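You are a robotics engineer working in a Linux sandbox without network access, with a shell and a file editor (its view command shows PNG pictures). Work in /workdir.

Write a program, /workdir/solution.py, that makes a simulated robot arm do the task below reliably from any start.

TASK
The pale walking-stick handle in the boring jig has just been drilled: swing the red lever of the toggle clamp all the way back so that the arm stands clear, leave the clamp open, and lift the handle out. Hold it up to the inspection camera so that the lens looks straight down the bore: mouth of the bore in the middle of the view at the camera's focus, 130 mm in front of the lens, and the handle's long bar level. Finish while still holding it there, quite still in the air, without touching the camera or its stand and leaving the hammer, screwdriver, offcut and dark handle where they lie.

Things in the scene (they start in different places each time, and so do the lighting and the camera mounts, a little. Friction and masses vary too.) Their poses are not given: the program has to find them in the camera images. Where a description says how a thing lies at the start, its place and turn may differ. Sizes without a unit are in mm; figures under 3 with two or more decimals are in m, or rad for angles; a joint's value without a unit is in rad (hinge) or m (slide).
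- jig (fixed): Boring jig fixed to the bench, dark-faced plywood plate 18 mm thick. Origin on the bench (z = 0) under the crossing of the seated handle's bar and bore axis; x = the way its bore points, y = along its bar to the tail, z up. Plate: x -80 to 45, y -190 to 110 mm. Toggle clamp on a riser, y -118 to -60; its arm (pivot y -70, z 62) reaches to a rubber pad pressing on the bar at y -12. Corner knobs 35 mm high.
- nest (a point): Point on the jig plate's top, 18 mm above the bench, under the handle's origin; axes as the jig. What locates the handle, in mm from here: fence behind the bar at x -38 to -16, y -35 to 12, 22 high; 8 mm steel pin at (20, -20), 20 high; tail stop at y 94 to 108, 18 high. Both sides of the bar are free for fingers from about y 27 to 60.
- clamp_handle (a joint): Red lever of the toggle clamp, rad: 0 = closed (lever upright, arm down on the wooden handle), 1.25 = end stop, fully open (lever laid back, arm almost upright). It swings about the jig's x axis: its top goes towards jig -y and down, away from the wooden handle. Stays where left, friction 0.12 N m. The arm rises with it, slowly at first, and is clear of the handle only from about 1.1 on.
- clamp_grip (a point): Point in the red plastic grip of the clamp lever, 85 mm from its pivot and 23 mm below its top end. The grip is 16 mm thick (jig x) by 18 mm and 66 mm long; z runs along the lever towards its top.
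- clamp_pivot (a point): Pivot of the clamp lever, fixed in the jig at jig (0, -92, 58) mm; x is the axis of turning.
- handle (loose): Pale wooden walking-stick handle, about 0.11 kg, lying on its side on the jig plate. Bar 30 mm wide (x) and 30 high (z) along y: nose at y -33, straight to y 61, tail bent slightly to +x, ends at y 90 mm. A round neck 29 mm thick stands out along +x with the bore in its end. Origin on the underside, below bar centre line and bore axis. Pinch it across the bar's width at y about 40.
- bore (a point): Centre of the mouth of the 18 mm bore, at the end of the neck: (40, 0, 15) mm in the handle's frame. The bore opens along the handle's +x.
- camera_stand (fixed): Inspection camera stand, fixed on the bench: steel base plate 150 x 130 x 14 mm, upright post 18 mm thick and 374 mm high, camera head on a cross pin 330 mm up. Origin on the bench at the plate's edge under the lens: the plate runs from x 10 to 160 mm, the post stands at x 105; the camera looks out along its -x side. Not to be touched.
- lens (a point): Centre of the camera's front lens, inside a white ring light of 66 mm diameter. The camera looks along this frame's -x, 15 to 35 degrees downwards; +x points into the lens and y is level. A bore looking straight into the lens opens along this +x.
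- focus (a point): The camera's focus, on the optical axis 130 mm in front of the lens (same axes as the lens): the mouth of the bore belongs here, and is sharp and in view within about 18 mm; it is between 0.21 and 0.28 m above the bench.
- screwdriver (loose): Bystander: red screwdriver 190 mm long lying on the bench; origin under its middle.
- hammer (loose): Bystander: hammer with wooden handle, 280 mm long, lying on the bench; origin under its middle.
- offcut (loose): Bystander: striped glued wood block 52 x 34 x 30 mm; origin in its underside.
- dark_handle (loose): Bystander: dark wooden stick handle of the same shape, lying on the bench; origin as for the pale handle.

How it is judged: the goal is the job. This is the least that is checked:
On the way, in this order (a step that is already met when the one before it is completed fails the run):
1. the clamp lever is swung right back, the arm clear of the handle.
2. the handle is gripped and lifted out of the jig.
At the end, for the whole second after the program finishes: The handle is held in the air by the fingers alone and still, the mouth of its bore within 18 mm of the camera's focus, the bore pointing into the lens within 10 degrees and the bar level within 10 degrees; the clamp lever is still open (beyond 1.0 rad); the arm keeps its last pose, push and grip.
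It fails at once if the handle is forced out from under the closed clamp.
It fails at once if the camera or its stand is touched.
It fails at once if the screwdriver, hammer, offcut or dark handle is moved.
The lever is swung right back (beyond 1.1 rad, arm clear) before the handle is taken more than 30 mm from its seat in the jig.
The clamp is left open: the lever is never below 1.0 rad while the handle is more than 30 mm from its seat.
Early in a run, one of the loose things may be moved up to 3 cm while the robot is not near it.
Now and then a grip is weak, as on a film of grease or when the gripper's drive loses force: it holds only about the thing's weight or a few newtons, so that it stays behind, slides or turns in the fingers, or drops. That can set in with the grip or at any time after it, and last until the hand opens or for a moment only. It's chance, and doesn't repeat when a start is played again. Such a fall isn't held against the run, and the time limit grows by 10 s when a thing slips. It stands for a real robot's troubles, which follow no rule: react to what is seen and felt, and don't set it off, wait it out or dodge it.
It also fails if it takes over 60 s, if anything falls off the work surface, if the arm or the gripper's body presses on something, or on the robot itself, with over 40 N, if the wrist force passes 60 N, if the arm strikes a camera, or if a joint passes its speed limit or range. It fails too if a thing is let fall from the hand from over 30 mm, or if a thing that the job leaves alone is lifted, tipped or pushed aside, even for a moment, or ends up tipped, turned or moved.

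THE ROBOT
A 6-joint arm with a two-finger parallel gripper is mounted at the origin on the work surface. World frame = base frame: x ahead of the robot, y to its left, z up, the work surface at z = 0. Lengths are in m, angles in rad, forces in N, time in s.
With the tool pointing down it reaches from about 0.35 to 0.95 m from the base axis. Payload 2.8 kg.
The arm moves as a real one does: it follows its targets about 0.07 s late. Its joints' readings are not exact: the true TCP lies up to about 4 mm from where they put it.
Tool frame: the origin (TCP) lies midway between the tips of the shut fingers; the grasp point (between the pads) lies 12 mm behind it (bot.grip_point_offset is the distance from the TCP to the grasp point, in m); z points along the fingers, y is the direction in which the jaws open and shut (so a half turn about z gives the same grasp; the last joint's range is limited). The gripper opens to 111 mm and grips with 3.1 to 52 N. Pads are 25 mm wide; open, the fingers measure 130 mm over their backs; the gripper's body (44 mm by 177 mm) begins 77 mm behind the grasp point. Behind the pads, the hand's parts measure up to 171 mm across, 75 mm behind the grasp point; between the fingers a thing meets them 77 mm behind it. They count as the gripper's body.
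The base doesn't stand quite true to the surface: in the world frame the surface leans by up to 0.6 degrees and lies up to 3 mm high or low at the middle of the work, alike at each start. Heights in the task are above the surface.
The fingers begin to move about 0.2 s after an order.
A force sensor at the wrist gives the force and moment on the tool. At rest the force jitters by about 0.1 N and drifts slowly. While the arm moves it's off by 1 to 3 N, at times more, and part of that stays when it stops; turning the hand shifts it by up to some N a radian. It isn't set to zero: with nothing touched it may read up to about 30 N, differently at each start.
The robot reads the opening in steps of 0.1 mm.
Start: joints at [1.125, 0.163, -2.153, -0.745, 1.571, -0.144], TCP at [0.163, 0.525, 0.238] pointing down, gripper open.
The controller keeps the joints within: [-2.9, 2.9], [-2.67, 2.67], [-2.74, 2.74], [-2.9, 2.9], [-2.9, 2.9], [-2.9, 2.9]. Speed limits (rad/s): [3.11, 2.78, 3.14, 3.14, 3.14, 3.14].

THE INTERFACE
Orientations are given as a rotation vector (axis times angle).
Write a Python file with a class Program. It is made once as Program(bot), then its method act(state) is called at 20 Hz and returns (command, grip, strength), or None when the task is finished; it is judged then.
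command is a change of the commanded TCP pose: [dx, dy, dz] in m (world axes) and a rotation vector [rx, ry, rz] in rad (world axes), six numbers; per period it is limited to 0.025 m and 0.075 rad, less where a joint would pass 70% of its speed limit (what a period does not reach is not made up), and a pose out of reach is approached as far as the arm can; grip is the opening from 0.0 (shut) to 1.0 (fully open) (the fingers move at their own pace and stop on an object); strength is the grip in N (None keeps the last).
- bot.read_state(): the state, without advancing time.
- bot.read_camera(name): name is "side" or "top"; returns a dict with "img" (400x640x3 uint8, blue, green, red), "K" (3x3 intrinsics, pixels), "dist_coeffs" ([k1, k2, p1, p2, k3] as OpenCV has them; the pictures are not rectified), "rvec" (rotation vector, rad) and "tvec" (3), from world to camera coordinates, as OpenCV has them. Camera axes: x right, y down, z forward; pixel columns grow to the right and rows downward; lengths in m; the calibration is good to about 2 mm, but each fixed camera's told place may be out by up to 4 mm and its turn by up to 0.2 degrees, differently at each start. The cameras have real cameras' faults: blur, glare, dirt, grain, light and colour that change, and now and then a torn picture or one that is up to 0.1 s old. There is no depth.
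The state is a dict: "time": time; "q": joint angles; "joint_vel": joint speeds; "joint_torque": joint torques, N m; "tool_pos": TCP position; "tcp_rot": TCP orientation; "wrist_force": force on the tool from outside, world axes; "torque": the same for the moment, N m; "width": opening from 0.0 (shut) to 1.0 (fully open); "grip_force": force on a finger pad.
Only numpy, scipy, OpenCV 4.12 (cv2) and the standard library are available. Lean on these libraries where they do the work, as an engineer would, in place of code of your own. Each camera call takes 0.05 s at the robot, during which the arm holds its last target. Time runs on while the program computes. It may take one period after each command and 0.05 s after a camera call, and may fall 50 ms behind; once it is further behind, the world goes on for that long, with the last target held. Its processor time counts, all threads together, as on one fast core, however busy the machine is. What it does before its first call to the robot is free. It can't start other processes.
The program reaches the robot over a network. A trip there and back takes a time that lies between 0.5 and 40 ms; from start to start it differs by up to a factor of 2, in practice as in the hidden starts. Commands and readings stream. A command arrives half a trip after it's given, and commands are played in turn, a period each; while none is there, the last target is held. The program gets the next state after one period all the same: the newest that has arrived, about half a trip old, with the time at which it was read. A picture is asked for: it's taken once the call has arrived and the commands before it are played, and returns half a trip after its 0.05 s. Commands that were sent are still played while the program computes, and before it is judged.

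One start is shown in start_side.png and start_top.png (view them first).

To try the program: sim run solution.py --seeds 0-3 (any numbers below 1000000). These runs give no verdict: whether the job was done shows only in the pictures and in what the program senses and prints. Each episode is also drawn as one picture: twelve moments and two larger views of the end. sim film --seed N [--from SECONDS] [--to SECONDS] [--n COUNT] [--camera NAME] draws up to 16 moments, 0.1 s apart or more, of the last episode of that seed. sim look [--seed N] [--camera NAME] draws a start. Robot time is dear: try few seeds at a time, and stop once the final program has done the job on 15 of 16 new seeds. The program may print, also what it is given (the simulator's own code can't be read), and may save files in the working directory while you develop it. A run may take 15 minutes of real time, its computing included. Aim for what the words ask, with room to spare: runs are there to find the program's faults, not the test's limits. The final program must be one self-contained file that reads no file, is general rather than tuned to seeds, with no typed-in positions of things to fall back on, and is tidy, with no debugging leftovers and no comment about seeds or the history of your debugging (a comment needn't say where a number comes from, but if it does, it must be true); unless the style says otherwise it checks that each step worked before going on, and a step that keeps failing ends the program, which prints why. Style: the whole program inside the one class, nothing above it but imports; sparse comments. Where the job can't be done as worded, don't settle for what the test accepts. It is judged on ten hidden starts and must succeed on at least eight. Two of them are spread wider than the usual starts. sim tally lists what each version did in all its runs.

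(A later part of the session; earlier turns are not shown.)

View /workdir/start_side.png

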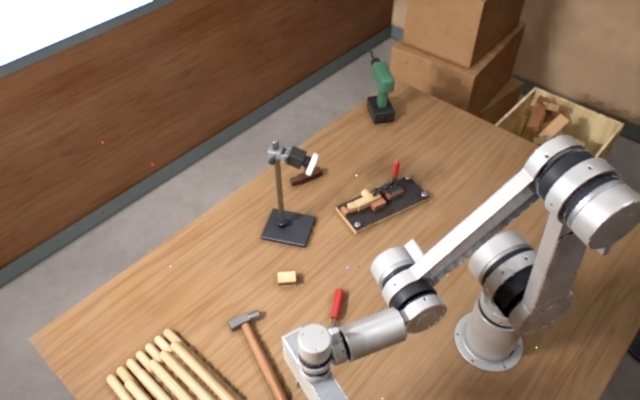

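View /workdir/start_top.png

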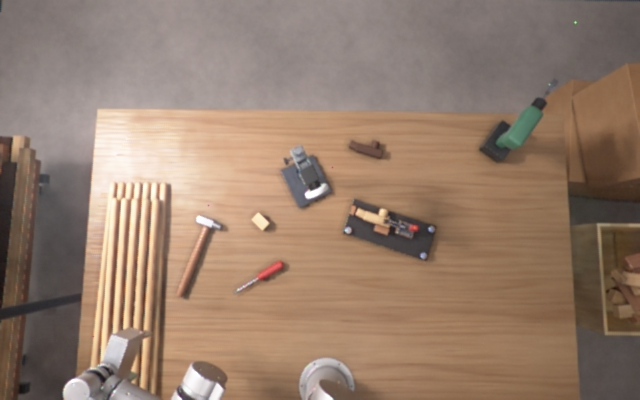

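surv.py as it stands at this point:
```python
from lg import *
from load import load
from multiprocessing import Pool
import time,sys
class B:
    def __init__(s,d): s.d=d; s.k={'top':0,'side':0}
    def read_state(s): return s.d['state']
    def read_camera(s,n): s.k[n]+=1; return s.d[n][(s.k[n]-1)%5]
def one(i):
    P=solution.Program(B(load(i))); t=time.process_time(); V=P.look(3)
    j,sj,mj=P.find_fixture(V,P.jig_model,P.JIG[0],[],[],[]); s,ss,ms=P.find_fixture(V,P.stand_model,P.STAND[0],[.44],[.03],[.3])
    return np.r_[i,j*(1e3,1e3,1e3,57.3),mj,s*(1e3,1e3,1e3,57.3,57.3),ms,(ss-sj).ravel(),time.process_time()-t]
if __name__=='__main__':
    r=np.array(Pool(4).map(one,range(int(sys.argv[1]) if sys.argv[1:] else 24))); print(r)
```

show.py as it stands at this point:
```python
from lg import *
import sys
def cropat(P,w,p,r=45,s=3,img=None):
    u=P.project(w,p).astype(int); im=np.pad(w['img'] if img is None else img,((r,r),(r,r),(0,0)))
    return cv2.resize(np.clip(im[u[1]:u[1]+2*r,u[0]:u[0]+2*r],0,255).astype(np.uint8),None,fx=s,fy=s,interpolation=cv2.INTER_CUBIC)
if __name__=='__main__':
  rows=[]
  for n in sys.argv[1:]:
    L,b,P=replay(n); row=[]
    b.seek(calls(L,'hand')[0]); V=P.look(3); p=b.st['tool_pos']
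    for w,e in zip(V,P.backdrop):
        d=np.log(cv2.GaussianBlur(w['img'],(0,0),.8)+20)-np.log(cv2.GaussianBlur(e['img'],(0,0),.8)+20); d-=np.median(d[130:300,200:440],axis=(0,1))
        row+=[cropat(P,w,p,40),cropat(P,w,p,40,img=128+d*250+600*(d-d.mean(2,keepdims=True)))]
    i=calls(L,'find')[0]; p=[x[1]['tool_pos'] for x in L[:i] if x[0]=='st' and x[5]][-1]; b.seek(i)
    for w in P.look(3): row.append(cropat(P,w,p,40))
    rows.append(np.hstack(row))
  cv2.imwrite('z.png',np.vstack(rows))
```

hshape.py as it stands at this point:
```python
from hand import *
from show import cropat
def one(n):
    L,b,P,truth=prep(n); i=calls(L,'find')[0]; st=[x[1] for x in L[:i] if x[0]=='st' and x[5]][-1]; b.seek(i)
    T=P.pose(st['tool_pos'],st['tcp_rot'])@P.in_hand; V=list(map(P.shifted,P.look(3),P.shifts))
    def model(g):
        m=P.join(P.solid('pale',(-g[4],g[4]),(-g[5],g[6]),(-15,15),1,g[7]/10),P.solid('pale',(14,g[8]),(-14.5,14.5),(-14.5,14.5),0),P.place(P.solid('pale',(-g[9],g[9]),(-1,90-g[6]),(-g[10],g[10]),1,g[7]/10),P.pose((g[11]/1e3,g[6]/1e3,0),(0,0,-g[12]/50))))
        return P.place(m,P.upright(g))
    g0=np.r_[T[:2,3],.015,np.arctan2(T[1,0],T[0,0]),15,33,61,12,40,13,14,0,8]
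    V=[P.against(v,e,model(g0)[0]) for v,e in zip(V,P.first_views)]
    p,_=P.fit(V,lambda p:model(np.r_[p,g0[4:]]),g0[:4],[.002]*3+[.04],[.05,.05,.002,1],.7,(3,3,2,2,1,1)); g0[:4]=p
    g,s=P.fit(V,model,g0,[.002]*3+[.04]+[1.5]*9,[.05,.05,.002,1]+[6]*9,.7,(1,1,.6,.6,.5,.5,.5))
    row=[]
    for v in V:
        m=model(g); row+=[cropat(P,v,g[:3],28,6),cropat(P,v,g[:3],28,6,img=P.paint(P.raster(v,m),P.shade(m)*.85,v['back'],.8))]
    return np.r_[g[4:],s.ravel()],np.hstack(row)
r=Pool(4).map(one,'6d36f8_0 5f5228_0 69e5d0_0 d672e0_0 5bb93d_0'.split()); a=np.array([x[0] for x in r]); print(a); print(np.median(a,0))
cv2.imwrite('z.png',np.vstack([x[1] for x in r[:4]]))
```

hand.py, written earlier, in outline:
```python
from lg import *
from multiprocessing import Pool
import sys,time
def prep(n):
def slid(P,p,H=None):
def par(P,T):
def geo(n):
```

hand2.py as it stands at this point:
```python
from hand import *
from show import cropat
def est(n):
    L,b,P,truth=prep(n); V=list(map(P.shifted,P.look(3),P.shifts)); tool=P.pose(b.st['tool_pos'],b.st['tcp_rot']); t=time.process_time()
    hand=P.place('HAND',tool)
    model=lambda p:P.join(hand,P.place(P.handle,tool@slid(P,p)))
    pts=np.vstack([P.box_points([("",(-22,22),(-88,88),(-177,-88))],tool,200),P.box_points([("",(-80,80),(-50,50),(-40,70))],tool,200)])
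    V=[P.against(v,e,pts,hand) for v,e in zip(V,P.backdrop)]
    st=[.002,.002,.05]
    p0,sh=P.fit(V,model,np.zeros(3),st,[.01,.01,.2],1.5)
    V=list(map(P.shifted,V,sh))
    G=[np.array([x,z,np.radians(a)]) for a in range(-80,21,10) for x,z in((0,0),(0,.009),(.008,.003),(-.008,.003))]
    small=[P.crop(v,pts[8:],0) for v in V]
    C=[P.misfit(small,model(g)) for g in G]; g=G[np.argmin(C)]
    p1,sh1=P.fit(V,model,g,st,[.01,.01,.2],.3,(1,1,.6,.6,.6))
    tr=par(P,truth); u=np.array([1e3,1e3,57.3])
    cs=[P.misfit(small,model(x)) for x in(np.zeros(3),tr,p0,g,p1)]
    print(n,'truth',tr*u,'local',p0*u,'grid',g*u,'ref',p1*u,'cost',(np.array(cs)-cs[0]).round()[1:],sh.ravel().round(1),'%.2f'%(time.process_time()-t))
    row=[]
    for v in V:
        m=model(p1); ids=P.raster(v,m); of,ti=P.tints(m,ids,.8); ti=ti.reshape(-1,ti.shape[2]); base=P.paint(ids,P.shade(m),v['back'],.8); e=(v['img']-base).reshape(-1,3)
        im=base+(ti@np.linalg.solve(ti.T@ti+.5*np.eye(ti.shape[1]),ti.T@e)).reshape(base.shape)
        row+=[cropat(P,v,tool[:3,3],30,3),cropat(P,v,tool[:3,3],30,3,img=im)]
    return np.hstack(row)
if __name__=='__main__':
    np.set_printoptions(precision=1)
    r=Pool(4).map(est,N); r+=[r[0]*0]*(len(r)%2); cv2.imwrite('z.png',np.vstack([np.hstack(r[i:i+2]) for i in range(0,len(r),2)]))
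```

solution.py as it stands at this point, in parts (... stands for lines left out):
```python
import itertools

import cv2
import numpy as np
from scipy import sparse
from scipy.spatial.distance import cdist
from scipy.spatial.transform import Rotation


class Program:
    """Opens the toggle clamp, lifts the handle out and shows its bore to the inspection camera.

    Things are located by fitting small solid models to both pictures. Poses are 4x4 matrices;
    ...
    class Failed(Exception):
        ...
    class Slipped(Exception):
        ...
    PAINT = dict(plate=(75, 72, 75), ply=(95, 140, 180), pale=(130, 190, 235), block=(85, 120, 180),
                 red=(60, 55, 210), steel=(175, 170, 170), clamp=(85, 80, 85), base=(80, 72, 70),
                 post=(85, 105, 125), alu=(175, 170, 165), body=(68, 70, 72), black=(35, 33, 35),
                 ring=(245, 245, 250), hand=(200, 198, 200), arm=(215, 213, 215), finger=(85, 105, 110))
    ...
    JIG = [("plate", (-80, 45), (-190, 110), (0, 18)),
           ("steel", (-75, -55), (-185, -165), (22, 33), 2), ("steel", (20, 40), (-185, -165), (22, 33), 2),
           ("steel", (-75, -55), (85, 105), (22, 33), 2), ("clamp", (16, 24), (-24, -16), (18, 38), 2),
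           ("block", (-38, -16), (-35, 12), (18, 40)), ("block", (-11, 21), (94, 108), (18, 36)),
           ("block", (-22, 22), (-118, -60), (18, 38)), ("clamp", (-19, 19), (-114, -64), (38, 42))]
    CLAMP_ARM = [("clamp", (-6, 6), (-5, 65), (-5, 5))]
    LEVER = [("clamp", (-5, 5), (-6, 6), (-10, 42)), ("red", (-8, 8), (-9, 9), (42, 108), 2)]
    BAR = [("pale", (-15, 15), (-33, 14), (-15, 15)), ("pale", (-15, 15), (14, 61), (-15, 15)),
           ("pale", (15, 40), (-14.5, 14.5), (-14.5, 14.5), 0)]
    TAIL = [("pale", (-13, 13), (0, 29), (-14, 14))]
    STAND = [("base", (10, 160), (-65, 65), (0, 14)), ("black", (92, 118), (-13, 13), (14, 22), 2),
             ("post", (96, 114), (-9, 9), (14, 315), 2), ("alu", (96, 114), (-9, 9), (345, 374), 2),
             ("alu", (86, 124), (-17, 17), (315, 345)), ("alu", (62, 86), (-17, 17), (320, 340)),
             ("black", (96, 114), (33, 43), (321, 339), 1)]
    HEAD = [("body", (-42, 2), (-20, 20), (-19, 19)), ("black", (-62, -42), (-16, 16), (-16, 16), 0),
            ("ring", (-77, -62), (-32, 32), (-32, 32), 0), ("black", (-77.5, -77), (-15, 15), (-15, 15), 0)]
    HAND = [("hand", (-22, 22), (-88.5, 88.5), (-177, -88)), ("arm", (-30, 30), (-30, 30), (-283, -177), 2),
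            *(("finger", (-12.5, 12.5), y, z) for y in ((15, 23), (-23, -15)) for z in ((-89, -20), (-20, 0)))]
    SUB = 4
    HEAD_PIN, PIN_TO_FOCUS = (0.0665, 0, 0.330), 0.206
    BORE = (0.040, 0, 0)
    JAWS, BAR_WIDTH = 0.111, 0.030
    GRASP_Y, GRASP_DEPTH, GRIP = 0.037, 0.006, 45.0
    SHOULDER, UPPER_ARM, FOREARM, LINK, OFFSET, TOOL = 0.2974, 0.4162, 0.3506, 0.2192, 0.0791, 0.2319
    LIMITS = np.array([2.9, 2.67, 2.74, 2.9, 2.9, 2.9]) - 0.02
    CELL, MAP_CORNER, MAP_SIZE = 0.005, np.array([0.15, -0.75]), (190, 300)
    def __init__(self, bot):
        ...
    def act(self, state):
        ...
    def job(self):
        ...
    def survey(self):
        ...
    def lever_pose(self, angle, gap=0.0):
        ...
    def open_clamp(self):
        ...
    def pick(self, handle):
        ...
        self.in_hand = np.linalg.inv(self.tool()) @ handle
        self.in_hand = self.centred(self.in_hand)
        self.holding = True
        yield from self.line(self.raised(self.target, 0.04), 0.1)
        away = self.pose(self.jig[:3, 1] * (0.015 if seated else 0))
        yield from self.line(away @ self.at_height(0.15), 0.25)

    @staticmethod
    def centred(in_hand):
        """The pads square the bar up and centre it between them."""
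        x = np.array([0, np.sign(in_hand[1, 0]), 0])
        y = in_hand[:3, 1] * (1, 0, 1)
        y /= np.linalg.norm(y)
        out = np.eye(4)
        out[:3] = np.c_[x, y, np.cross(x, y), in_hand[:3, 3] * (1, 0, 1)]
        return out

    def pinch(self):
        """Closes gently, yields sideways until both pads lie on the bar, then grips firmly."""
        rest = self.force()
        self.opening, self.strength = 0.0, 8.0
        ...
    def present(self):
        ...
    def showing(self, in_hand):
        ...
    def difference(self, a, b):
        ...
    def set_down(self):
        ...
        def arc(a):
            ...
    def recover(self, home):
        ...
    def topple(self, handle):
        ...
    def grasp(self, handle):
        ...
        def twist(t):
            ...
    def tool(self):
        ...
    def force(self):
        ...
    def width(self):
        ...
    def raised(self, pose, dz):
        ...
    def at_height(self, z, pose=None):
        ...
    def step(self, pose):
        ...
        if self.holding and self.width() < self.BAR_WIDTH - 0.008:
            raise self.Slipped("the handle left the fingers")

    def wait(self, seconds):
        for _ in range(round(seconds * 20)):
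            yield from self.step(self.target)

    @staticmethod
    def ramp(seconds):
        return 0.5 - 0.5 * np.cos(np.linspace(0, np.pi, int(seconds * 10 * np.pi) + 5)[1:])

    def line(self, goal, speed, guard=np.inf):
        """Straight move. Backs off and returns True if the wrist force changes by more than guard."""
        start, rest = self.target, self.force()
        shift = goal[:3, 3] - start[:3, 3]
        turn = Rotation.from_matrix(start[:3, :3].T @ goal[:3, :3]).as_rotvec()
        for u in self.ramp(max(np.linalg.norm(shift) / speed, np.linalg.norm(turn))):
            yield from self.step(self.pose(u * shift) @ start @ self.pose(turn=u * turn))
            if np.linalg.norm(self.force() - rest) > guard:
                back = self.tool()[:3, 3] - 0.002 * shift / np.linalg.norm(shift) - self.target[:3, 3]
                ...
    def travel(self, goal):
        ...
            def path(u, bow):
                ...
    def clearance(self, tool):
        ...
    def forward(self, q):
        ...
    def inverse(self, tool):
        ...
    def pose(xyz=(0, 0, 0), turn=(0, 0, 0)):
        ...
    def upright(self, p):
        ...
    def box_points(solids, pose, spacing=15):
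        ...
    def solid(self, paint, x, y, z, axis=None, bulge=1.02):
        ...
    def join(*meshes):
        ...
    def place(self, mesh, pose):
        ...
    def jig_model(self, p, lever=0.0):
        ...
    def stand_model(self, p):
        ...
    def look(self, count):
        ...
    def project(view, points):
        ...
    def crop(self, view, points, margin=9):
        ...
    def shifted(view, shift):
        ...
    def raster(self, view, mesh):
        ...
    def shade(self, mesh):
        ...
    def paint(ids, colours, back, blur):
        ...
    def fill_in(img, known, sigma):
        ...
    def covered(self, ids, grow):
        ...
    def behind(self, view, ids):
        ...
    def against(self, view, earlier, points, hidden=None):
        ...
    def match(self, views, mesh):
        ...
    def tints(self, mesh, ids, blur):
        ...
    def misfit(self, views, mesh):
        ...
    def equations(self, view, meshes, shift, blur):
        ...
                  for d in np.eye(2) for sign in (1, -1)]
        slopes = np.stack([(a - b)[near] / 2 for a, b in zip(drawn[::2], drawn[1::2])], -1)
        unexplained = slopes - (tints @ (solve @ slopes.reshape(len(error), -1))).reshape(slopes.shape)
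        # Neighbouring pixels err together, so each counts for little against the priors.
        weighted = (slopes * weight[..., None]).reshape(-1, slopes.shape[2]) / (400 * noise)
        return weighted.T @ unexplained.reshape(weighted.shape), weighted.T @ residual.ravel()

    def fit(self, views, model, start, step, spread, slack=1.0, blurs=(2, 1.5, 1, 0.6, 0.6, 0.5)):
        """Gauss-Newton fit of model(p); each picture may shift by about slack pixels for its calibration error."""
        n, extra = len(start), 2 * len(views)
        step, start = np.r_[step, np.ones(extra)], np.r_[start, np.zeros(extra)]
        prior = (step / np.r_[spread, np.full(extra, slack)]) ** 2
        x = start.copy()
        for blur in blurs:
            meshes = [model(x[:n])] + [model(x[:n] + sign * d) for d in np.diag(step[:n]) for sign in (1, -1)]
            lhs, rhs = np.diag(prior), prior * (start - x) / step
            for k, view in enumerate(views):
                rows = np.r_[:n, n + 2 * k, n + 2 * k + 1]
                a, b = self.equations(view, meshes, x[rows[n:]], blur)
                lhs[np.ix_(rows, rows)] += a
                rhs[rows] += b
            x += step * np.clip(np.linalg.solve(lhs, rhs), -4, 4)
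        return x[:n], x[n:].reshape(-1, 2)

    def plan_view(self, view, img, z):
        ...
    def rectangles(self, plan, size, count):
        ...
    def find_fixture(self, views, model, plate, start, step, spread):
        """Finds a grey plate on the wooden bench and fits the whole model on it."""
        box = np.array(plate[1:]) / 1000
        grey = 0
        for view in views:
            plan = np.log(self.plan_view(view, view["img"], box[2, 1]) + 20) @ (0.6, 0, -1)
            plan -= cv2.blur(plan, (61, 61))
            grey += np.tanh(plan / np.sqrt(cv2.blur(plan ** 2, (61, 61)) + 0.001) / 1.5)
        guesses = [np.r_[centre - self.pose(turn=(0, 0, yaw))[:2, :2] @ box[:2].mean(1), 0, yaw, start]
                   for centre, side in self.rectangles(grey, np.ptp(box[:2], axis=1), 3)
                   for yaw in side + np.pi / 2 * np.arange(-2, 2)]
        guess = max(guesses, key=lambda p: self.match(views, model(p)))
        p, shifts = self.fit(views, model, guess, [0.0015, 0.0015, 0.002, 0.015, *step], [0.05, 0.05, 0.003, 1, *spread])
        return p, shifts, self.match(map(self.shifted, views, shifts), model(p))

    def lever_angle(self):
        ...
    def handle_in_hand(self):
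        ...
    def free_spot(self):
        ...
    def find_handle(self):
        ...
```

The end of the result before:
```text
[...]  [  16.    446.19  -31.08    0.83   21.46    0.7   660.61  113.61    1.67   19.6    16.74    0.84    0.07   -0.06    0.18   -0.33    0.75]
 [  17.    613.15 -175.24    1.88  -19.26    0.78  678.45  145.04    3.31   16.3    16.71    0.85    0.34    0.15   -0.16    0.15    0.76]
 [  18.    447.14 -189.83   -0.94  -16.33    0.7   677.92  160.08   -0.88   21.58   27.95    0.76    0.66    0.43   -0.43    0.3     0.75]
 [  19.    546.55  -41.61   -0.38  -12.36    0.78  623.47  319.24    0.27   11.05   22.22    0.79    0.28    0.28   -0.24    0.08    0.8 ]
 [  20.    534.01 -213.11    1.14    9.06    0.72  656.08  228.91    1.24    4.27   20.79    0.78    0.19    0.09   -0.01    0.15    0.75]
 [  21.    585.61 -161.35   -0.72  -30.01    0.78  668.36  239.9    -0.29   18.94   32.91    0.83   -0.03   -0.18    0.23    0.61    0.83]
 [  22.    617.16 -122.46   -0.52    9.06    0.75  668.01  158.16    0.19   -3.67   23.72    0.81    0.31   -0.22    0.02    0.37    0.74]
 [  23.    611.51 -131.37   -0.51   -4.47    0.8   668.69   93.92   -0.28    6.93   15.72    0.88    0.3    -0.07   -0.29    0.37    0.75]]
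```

```bash
cd /workdir; export OMP_NUM_THREADS=1 OPENBLAS_NUM_THREADS=1; python3 - <<'E'
from surv import *
from show import cropat
P=solution.Program(B(load(13))); V=P.look(3)
of=P.fit
def f(*a,**k):
    print('start',a[2]*1e3)
    for n in(1,2,3,4,6,8,12):
        p,s=of(*a,blurs=((2,1.5,1,.6,.6)+(.5,)*9)[:n]); print(n,p*1e3,s.ravel(),P.match(map(P.shifted,V,s),P.stand_model(p)))
    return of(*a,**k)
P.fit=f
s,ss,ms=P.find_fixture(V,P.stand_model,P.STAND[0],[.44],[.03],[.3])
row=[]
for v in map(P.shifted,V,ss):
    m=P.stand_model(s); ids=P.raster(v,m); c=(P.upright(s)@(.08,0,.2,1))[:3]
    row+=[cropat(P,v,c,60,4),cropat(P,v,c,60,4,img=P.paint(ids,P.shade(m),v['img'],.8))]
cv2.imwrite('z.png',np.hstack(row))
E
```

View /workdir/z.png

```text
start [752.35 140.43   0.   418.88 440.  ]
1 [753.09 139.87   0.18 423.93 434.93] [ 0.16 -0.05  0.13  0.08] 0.3771283
2 [752.89 139.71   0.38 422.47 426.92] [ 0.17 -0.13  0.02  0.14] 0.38573483
3 [753.11 139.79   0.24 422.92 416.34] [ 0.21 -0.04  0.04  0.14] 0.38389802
4 [753.18 139.64   0.41 423.05 405.24] [ 0.2   0.08 -0.    0.21] 0.38170487
6 [753.03 139.2    0.23 422.07 369.85] [ 0.2   0.2  -0.16  0.22] 0.3782814
8 [752.53 138.87   0.1  423.77 324.73] [ 0.34  0.31 -0.34  0.13] 0.37490907
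12 [751.28 138.91   0.37 420.55 251.64] [ 0.5   0.37 -0.5   0.09] 0.393857
```

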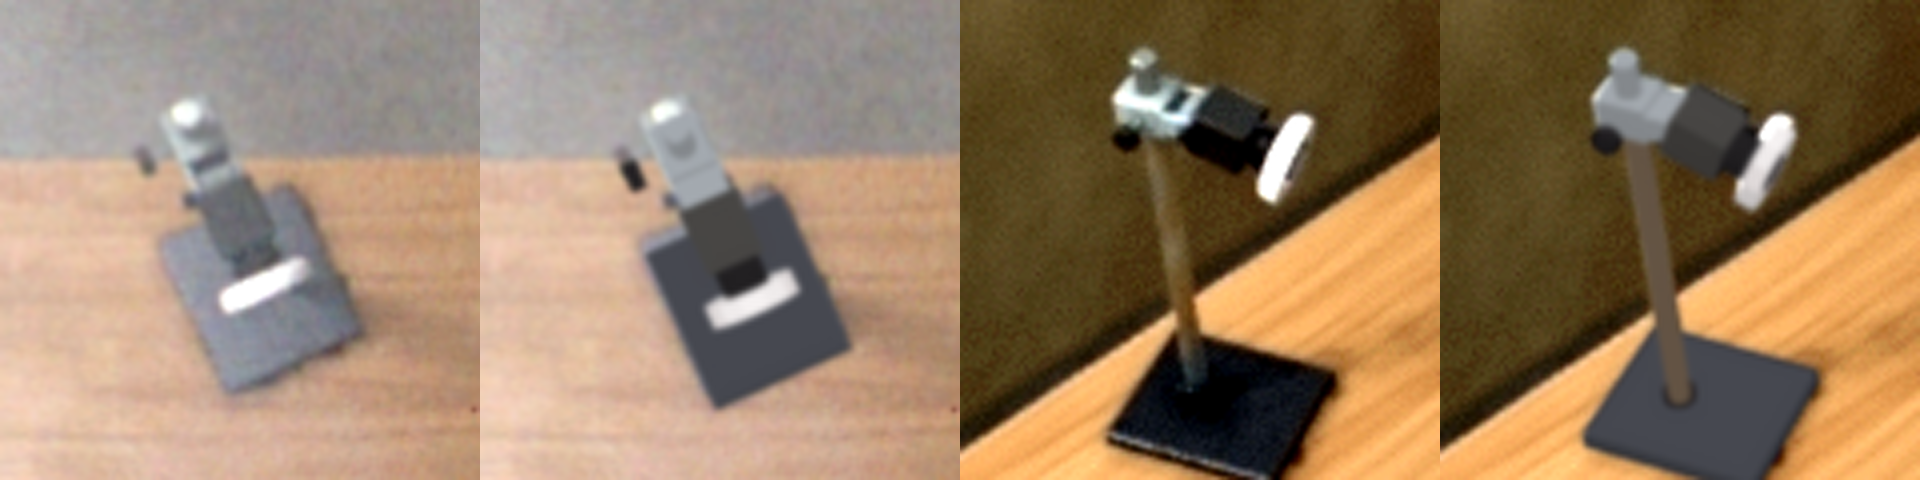

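```bash
cd /workdir; export OMP_NUM_THREADS=1 OPENBLAS_NUM_THREADS=1; python3 - <<'E'
s=open('solution.py').read()
def rep(a,b):
    global s
    assert s.count(a)==1,a
    s=s.replace(a,b)
rep('''        p, shifts = self.fit(views, model, guess, [0.0015, 0.0015, 0.002, 0.015, *step], [0.05, 0.05, 0.003, 1, *spread])
''','''        step = np.array([0.0015, 0.0015, 0.002, 0.015, *step])
        guess = self.climb(lambda p: self.match(views, model(p)), guess, np.delete(np.diag(5 * step), 2, axis=0))
        p, shifts = self.fit(views, model, guess, step, [0.05, 0.05, 0.003, 1, *spread])
''')
rep('''    def fit(self''','''    @staticmethod
    def climb(score, start, moves):
        """Coarse search for the best score, from start along the given moves."""
        n = len(moves)
        options = dict(initial_simplex=np.vstack([np.zeros(n), np.eye(n)]), xatol=0.15, fatol=np.inf, maxfev=20 * n)
        return start + minimize(lambda u: -score(start + u @ moves), np.zeros(n), method="Nelder-Mead", options=options).x @ moves

    def fit(self''')
rep("from scipy import sparse\n","from scipy import sparse\nfrom scipy.optimize import minimize\n")
rep("blurs=(2, 1.5, 1, 0.6, 0.6, 0.5)","blurs=(1.5, 1, 0.6, 0.6, 0.5, 0.5)")
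open('solution.py','w').write(s)
E
python3 surv.py; python3 hshape.py
```

View /workdir/z.png

```text
[[   0.    563.62 -214.32   -1.61  -21.35    0.77  685.48  214.51   -0.94   -5.65   32.81    0.78   -0.02   -0.23    0.22    0.49    1.09]
 [   1.    552.39  -23.8     1.19    5.23    0.79  661.98  196.97    2.19   14.46   18.49    0.75   -0.11    0.12    0.22   -0.      1.08]
 [   2.    421.91 -116.06    0.22  -15.7     0.68  717.53  133.35    0.82   -0.5    23.54    0.8     0.13    0.21   -0.08   -0.06    1.02]
 [   3.    541.97 -222.49    0.8    10.61    0.75  718.26  185.57    0.76   12.99   22.7     0.83    0.57    0.13   -0.22    0.22    0.99]
 [   4.    566.15 -203.01   -0.74  -11.88    0.75  706.56  107.42   -0.03   11.62   22.95    0.82    0.38   -0.03   -0.27    0.53    1.05]
 [   5.    489.28 -140.64   -0.23   -0.2     0.77  648.95  166.08   -0.27    2.57   19.44    0.81    0.4     0.22   -0.02    0.54    0.95]
 [   6.    419.08 -108.68    0.66    9.64    0.65  668.65  192.88    2.22   25.72   16.82    0.82    0.21    0.33   -0.37   -0.35    1.14]
 [   7.    633.99  -84.08   -0.36    8.66    0.8   667.21  144.3     0.22    4.58   19.18    0.85    0.5     0.2    -0.36    0.04    1.02]
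 [   8.    505.08  -33.27    0.77   31.92    0.71  588.5   280.36    1.24    4.07   19.1     0.79    0.32    0.06    0.09    0.2     0.99]
 [   9.    520.55 -276.27   -2.29  -19.98    0.79  665.73  203.31   -2.34   -2.77   14.99    0.8     0.32    0.03   -0.06    0.22    1.07]
 [  10.    534.84 -128.11   -1.28    5.78    0.77  631.07  160.41   -1.27    6.57   27.21    0.8     0.44    0.35   -0.13    0.16    0.95]
 [  11.    501.58 -224.31    1.09  -17.27    0.79  675.52  293.21    1.57   13.15   25.62    0.72    0.61    0.23   -0.13    0.15    1.04]
 [  12.    482.54   26.25    0.9   -17.79    0.6   701.46  210.11    0.93   14.45   14.29    0.83    0.55    0.07   -0.36    0.46    1.2 ]
 [  13.    523.24 -195.21   -0.27    1.61    0.76  759.52  140.09    0.04   24.91   15.24    0.81    0.      0.22    0.      0.55    1.08]
 [  14.    538.17  -95.48    1.2     1.73    0.76  641.22  113.24    1.66   -3.59   25.97    0.82    0.38    0.21   -0.1     0.14    0.98]
 [  15.    488.22 -170.1    -0.28  -38.01    0.75  606.21  209.63   -0.64   25.47   22.22    0.81   -0.26    0.17    0.24    0.16    1.06]
 [  16.    446.04  -30.82    0.97   21.49    0.7   660.52  113.82    1.78   19.71   15.83    0.84    0.07   -0.09    0.13   -0.31    1.11]
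 [  17.    613.41 -174.85    1.52  -19.45    0.79  678.34  145.08    3.16   16.24   16.19    0.85    0.32   -0.02   -0.21    0.16    1.17]
 [  18.    447.3  -189.76   -1.01  -16.31    0.7   678.24  160.14   -0.8    21.7    28.7     0.76    0.66    0.4    -0.41    0.31    1.  ]
 [  19.    546.59  -41.72   -0.53  -12.35    0.78  623.92  319.08    0.     11.09   22.36    0.79    0.26    0.39   -0.18    0.1     1.18]
 [  20.    534.07 -213.26    0.91    9.06    0.72  655.67  229.13    1.27    4.2    20.14    0.78    0.24   -0.01   -0.05    0.12    1.01]
 [  21.    585.77 -161.23   -0.7   -30.06    0.78  668.52  240.02   -0.26   18.95   33.42    0.83   -0.02   -0.31    0.3     0.56    1.2 ]
 [  22.    617.11 -122.51   -0.65    9.12    0.75  668.06  157.94    0.16   -3.66   23.67    0.81    0.27   -0.2    -0.06    0.41    1.11]
 [  23.    611.41 -131.31   -0.54   -4.49    0.8   668.68   93.43   -0.39    7.09   15.5     0.88    0.22   -0.08   -0.34    0.42    1.11]]
[[16.62 33.56 61.3  14.17 41.49 12.52 15.    0.81  7.86 -0.05  0.02  0.02 -0.06]
 [18.39 33.51 61.19 10.91 41.25 14.37 15.01  1.2   8.41  0.03  0.07 -0.07 -0.04]
 [15.39 32.85 60.99 12.63 40.64 12.6  14.    1.15  8.12 -0.   -0.09  0.09  0.1 ]
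 [18.14 33.61 61.28 11.87 41.35 13.25 14.84  2.12  8.76  0.04  0.05 -0.06 -0.  ]
 [17.71 33.32 61.28 12.08 40.97 13.29 14.99  0.11  7.9   0.03 -0.02  0.    0.03]]
[17.71 33.51 61.28 12.08 41.25 13.25 14.99  1.15  8.12  0.03  0.02  0.   -0.  ]
```

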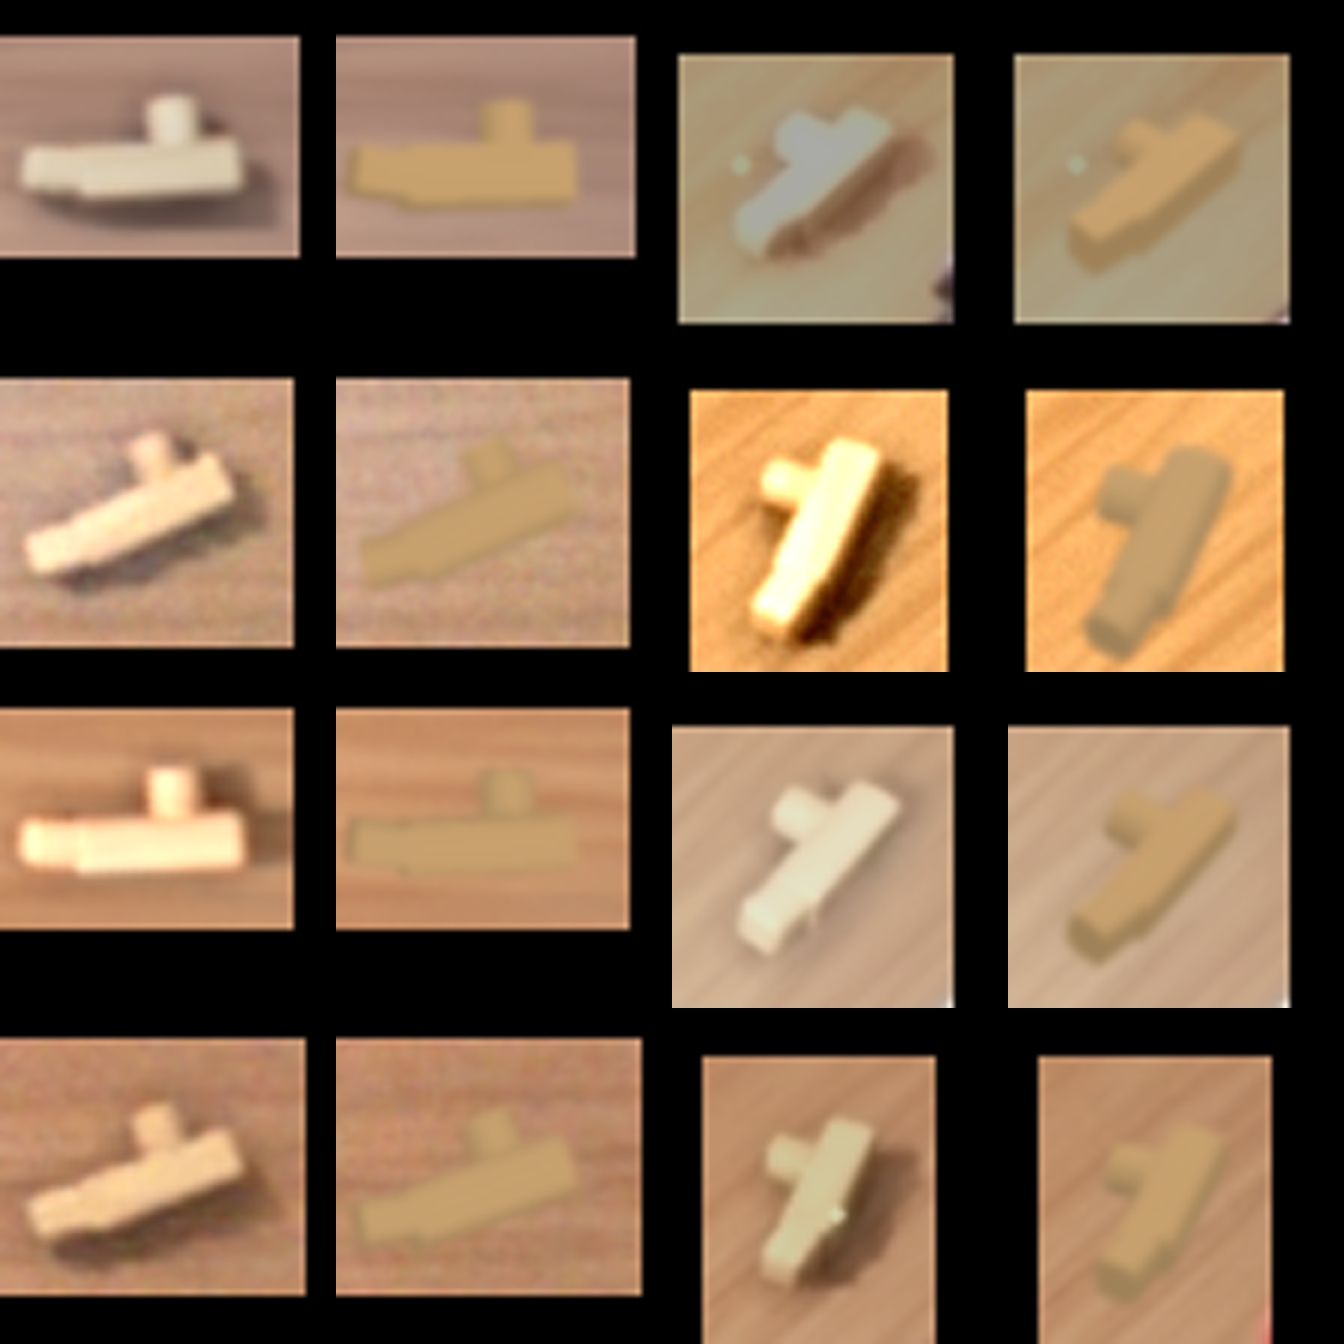

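```bash
cd /workdir; export OMP_NUM_THREADS=1 OPENBLAS_NUM_THREADS=1; python3 - <<'E'
s=open('solution.py').read()
def rep(a,b):
    global s
    assert s.count(a)==1,a
    s=s.replace(a,b)
rep('(-33, 14), (-15, 15)), ("pale", (-15, 15), (14, 61), (-15, 15)),','(-33, 14), (-15, 15), 1, 1.2), ("pale", (-15, 15), (14, 61), (-15, 15), 1, 1.2),')
rep('(-13, 13), (0, 29), (-14, 14))','(-12, 14), (0, 29), (-14, 14), 1, 1.2)')
open('solution.py','w').write(s)
s=open('hand2.py').read()
s=s.replace("    pts=np","    sg=-np.sign(P.in_hand[0,1])\n    pts=np").replace("np.radians(a)])","np.radians(a)*sg])")
s=s.replace("((0,0),(0,.009),(.008,.003),(-.008,.003))","((0,0),(0,.005),(0,.01),(.004,.002),(-.004,.002))").replace("range(-80,21,10)","range(-80,11,10)")
s=s.replace("p1,sh1=P.fit(V,model,g,st,[.01,.01,.2],.3,(1,1,.6,.6,.6))","p1=P.climb(lambda p:-P.misfit(small,model(p))-10*((p[0]/.003)**2+(min(p[1],0)/.003)**2),g,np.diag([.004,.004,.1]))")
s=s.replace("u=np.array([1e3,1e3,57.3])","u=np.array([1e3*sg,1e3,57.3*sg])")
open('hand2.py','w').write(s)
E
python3 hand2.py
```

View /workdir/z.png

```text
5795ec_0 truth [ 0.8  0.3 -0.1] local [-0.6  0.9 -3.7] grid [0. 0. 0.] ref [-0.   2.3 -4. ] cost [ 31. -20.   0. -30.] [-0.6  0.4 -0.1 -0.9] 0.57
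d8dd49_0 truth [-0.4  5.6 -8.1] local [ 3.8  4.8 -4.1] grid [  4.   2. -10.] ref [ 4.3  5.2 -8.5] cost [ -97. -188. -176. -217.] [-1.9  0.4 -0.6  0.1] 0.58
6df7c8_0 truth [ 0.3  0.3 -0.1] local [ 4.6  0.4 -0.5] grid [4. 2. 0.] ref [ 5.7 -0.3  1.8] cost [  -8. -154. -102. -159.] [-2.1  0.9 -0.3 -0.6] 0.56
5f5228_0 truth [ -3.5   5.6 -35.1] local [ 1.3  0.4 -0.6] grid [  0.   0. -30.] ref [  1.3  -1.4 -28.7] cost [-247.  -14. -221. -247.] [-1.4 -0.4 -0.9 -1.3] 0.54
69e5d0_0 truth [ -5.9   6.2 -45.1] local [ 0.5 -0.9  0.5] grid [  0.  10. -50.] ref [ -3.8   9.7 -47.1] cost [-405.   -3. -299. -468.] [-0.5  1.2  1.  -0.7] 0.59
6d36f8_0 truth [  0.3   0.4 -10.1] local [ 3.  -0.2  0. ] grid [  4.   2. -10.] ref [  2.8   3.8 -15. ] cost [ -50.  -83. -100. -115.] [-1.5  0.1 -0.3 -0.9] 0.60
5bb93d_0 truth [  1.6   5.5 -19.9] local [3.4 0.3 0.6] grid [ -0.  10. -40.] ref [ 10.7  17.7 -31.4] cost [  37.  -17. -147. -476.] [-2.6 -0.  -2.1  0.1] 0.66
364da0_0 truth [  2.4   7.3 -24.9] local [ 2.7  4.4 -1.3] grid [  4.   2. -30.] ref [  4.2   5.5 -32.4] cost [-150.  -58. -380. -418.] [-1.5  0.1 -1.8 -0.4] 0.66
b6d585_0 truth [0.4 0.3 0.1] local [ 1.7 -1.  -4.8] grid [ -0.   5. -20.] ref [  2.7   5.5 -13.8] cost [ -11.  -95. -171. -207.] [-1.1  0.  -1.4 -1.1] 0.57
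183df6_0 truth [10.4  0.6 -0.1] local [5.  0.7 2. ] grid [  0.   0. -30.] ref [  3.9  -0.9 -23.7] cost [-148.  -46. -118. -163.] [-0.4  0.5 -0.2 -0.7] 0.69
d672e0_0 truth [ -4.3   1.5 -15.1] local [-3.4  0.2 -3.4] grid [  0.   5. -20.] ref [ -0.2   3.3 -20.1] cost [-101.  -63. -173. -180.] [-0.6  0.5  0.1 -1.4] 0.54
```

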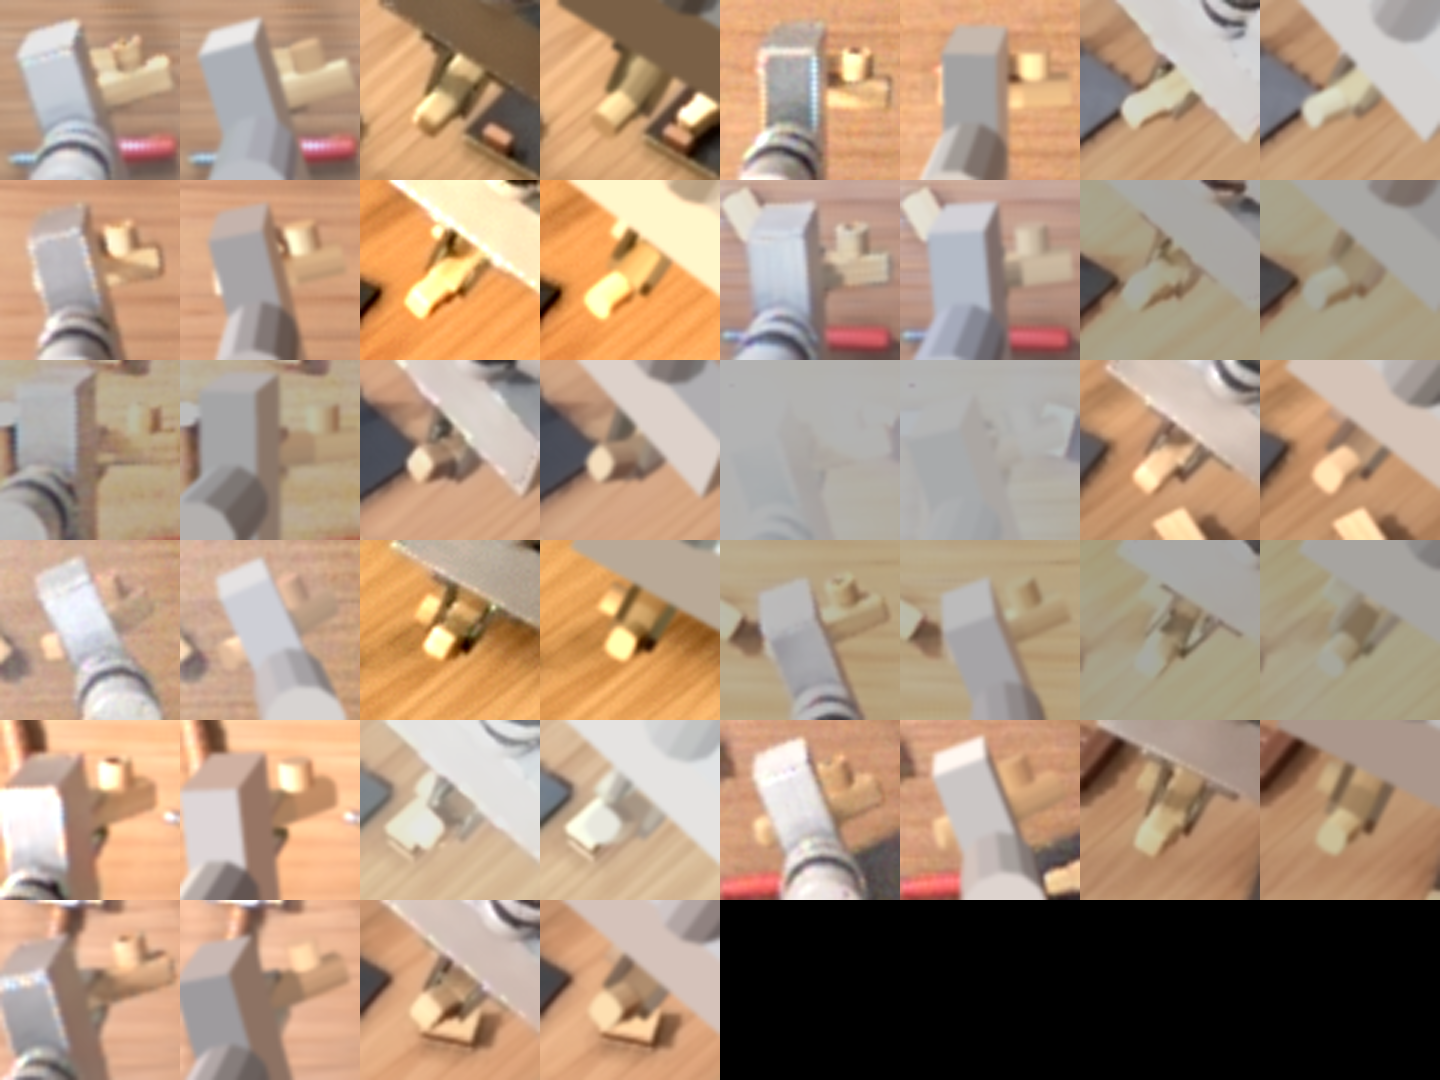

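```bash
cd /workdir; export OMP_NUM_THREADS=1 OPENBLAS_NUM_THREADS=1; cat > hand3.py <<'E'
from hand import *
from show import cropat
def geo(n):
    L,b,P,truth=prep(n); out=[]; row=[]
    for tag,c in(('lever',1),('hand',3)):
        b.seek(calls(L,tag)[0]); V=list(map(P.shifted,P.look(c),P.shifts)); tool=P.pose(b.st['tool_pos'],b.st['tcp_rot']); w=b.st['width']*55.5
        def model(g):
            sol=[("hand",(-22,22),(-88.5,88.5),(-177,-88)),("arm",(-30,30),(-30,30),(-283,-177),2)]
            f=[("finger",(-12.5,12.5),y,z) for y in((w,w+8),(-w-8,-w)) for z in((-89,-20),(-20,0))]
            m=[P.place(P.solid(*sol[0]),P.pose(g[:3])),P.solid(*sol[1]),*[P.solid(*s) for s in f]]
            if tag=='hand': m.append(P.place(P.handle,truth))
            return P.place(P.join(*m),tool)
        m=model(np.zeros(3)); V=[P.against(v,e,m[0],m) for v,e in zip(V,P.first_views if tag=='lever' else P.backdrop)]
        g,s=P.fit(V,model,np.zeros(3),np.full(3,.002),np.full(3,.01),2.5,(3,2,2,1.5,1,1,.6,.6,.6))
        out+=[*g*1e3,*s.ravel()]
        if tag=='hand':
          for v in map(P.shifted,V,s):
            m=model(g); c=(tool@(0,0,-.12,1))[:3]; im=P.paint(P.raster(v,m),P.shade(m),v['back'],.8)
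            row+=[cropat(P,v,c,52,4),cropat(P,v,c,52,4,img=im)]
    return np.r_[np.sign(P.in_hand[0,1]),out],np.hstack(row)
r=Pool(4).map(geo,N); a=np.array([x[0] for x in r]); print(a[np.argsort(a[:,0])])
cv2.imwrite('z.png',np.vstack([r[i][1] for i in(0,4,10,9)]))
E
python3 hand3.py
```

View /workdir/z.png

```text
[[-1.   -6.21  4.66 -2.81 -2.25  0.22 -0.49 -1.32 -3.51  2.32 -0.7  -1.41  0.19 -0.21 -1.32]
 [-1.   -0.06 -0.03  0.58 -0.43 -1.5  -0.67 -1.34  1.29 -1.26  1.47 -1.    0.6  -0.04 -0.84]
 [-1.   -1.44 -0.14  4.45 -1.2  -0.9  -1.32 -2.89 -1.76 -0.01  1.02 -1.1   0.21  0.03 -1.4 ]
 [-1.   -0.4   4.29 -2.7  -1.25  0.1  -1.22 -0.66 -0.21 -0.26  0.02 -0.59  1.19 -0.08 -0.82]
 [-1.   -1.47  0.03  2.   -1.96 -1.18 -1.23 -0.9  -0.6  -0.54  0.97 -1.77  0.81 -0.53 -0.05]
 [-1.    0.79  0.14  2.46 -0.82 -1.19 -1.65 -1.87 -0.13 -0.56  1.34 -1.85 -0.65 -0.81 -1.92]
 [-1.   -1.43  1.36 -0.48 -1.06 -0.21 -0.19 -2.12  0.39  0.02  0.78 -0.62  0.8   0.24 -1.82]
 [-1.   -1.27 -0.24 -1.12 -0.32 -0.06  0.76 -1.49 -0.12 -1.72  1.54 -0.68  1.64  1.71 -0.65]
 [ 1.    4.07 -4.6  -3.07 -1.37 -1.28 -2.77 -0.71  2.73 -1.24 -1.78 -2.29 -0.23 -2.07 -0.12]
 [ 1.    0.75 -1.09 -1.31 -0.33 -1.16 -2.05 -1.5   0.97  0.59  2.94 -1.58 -0.04 -1.19 -1.48]
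 [ 1.    4.01 -2.56 -2.31 -1.91  0.09 -2.12 -1.56  1.32  1.41 -0.62 -1.28  0.23 -1.5  -0.48]]
```

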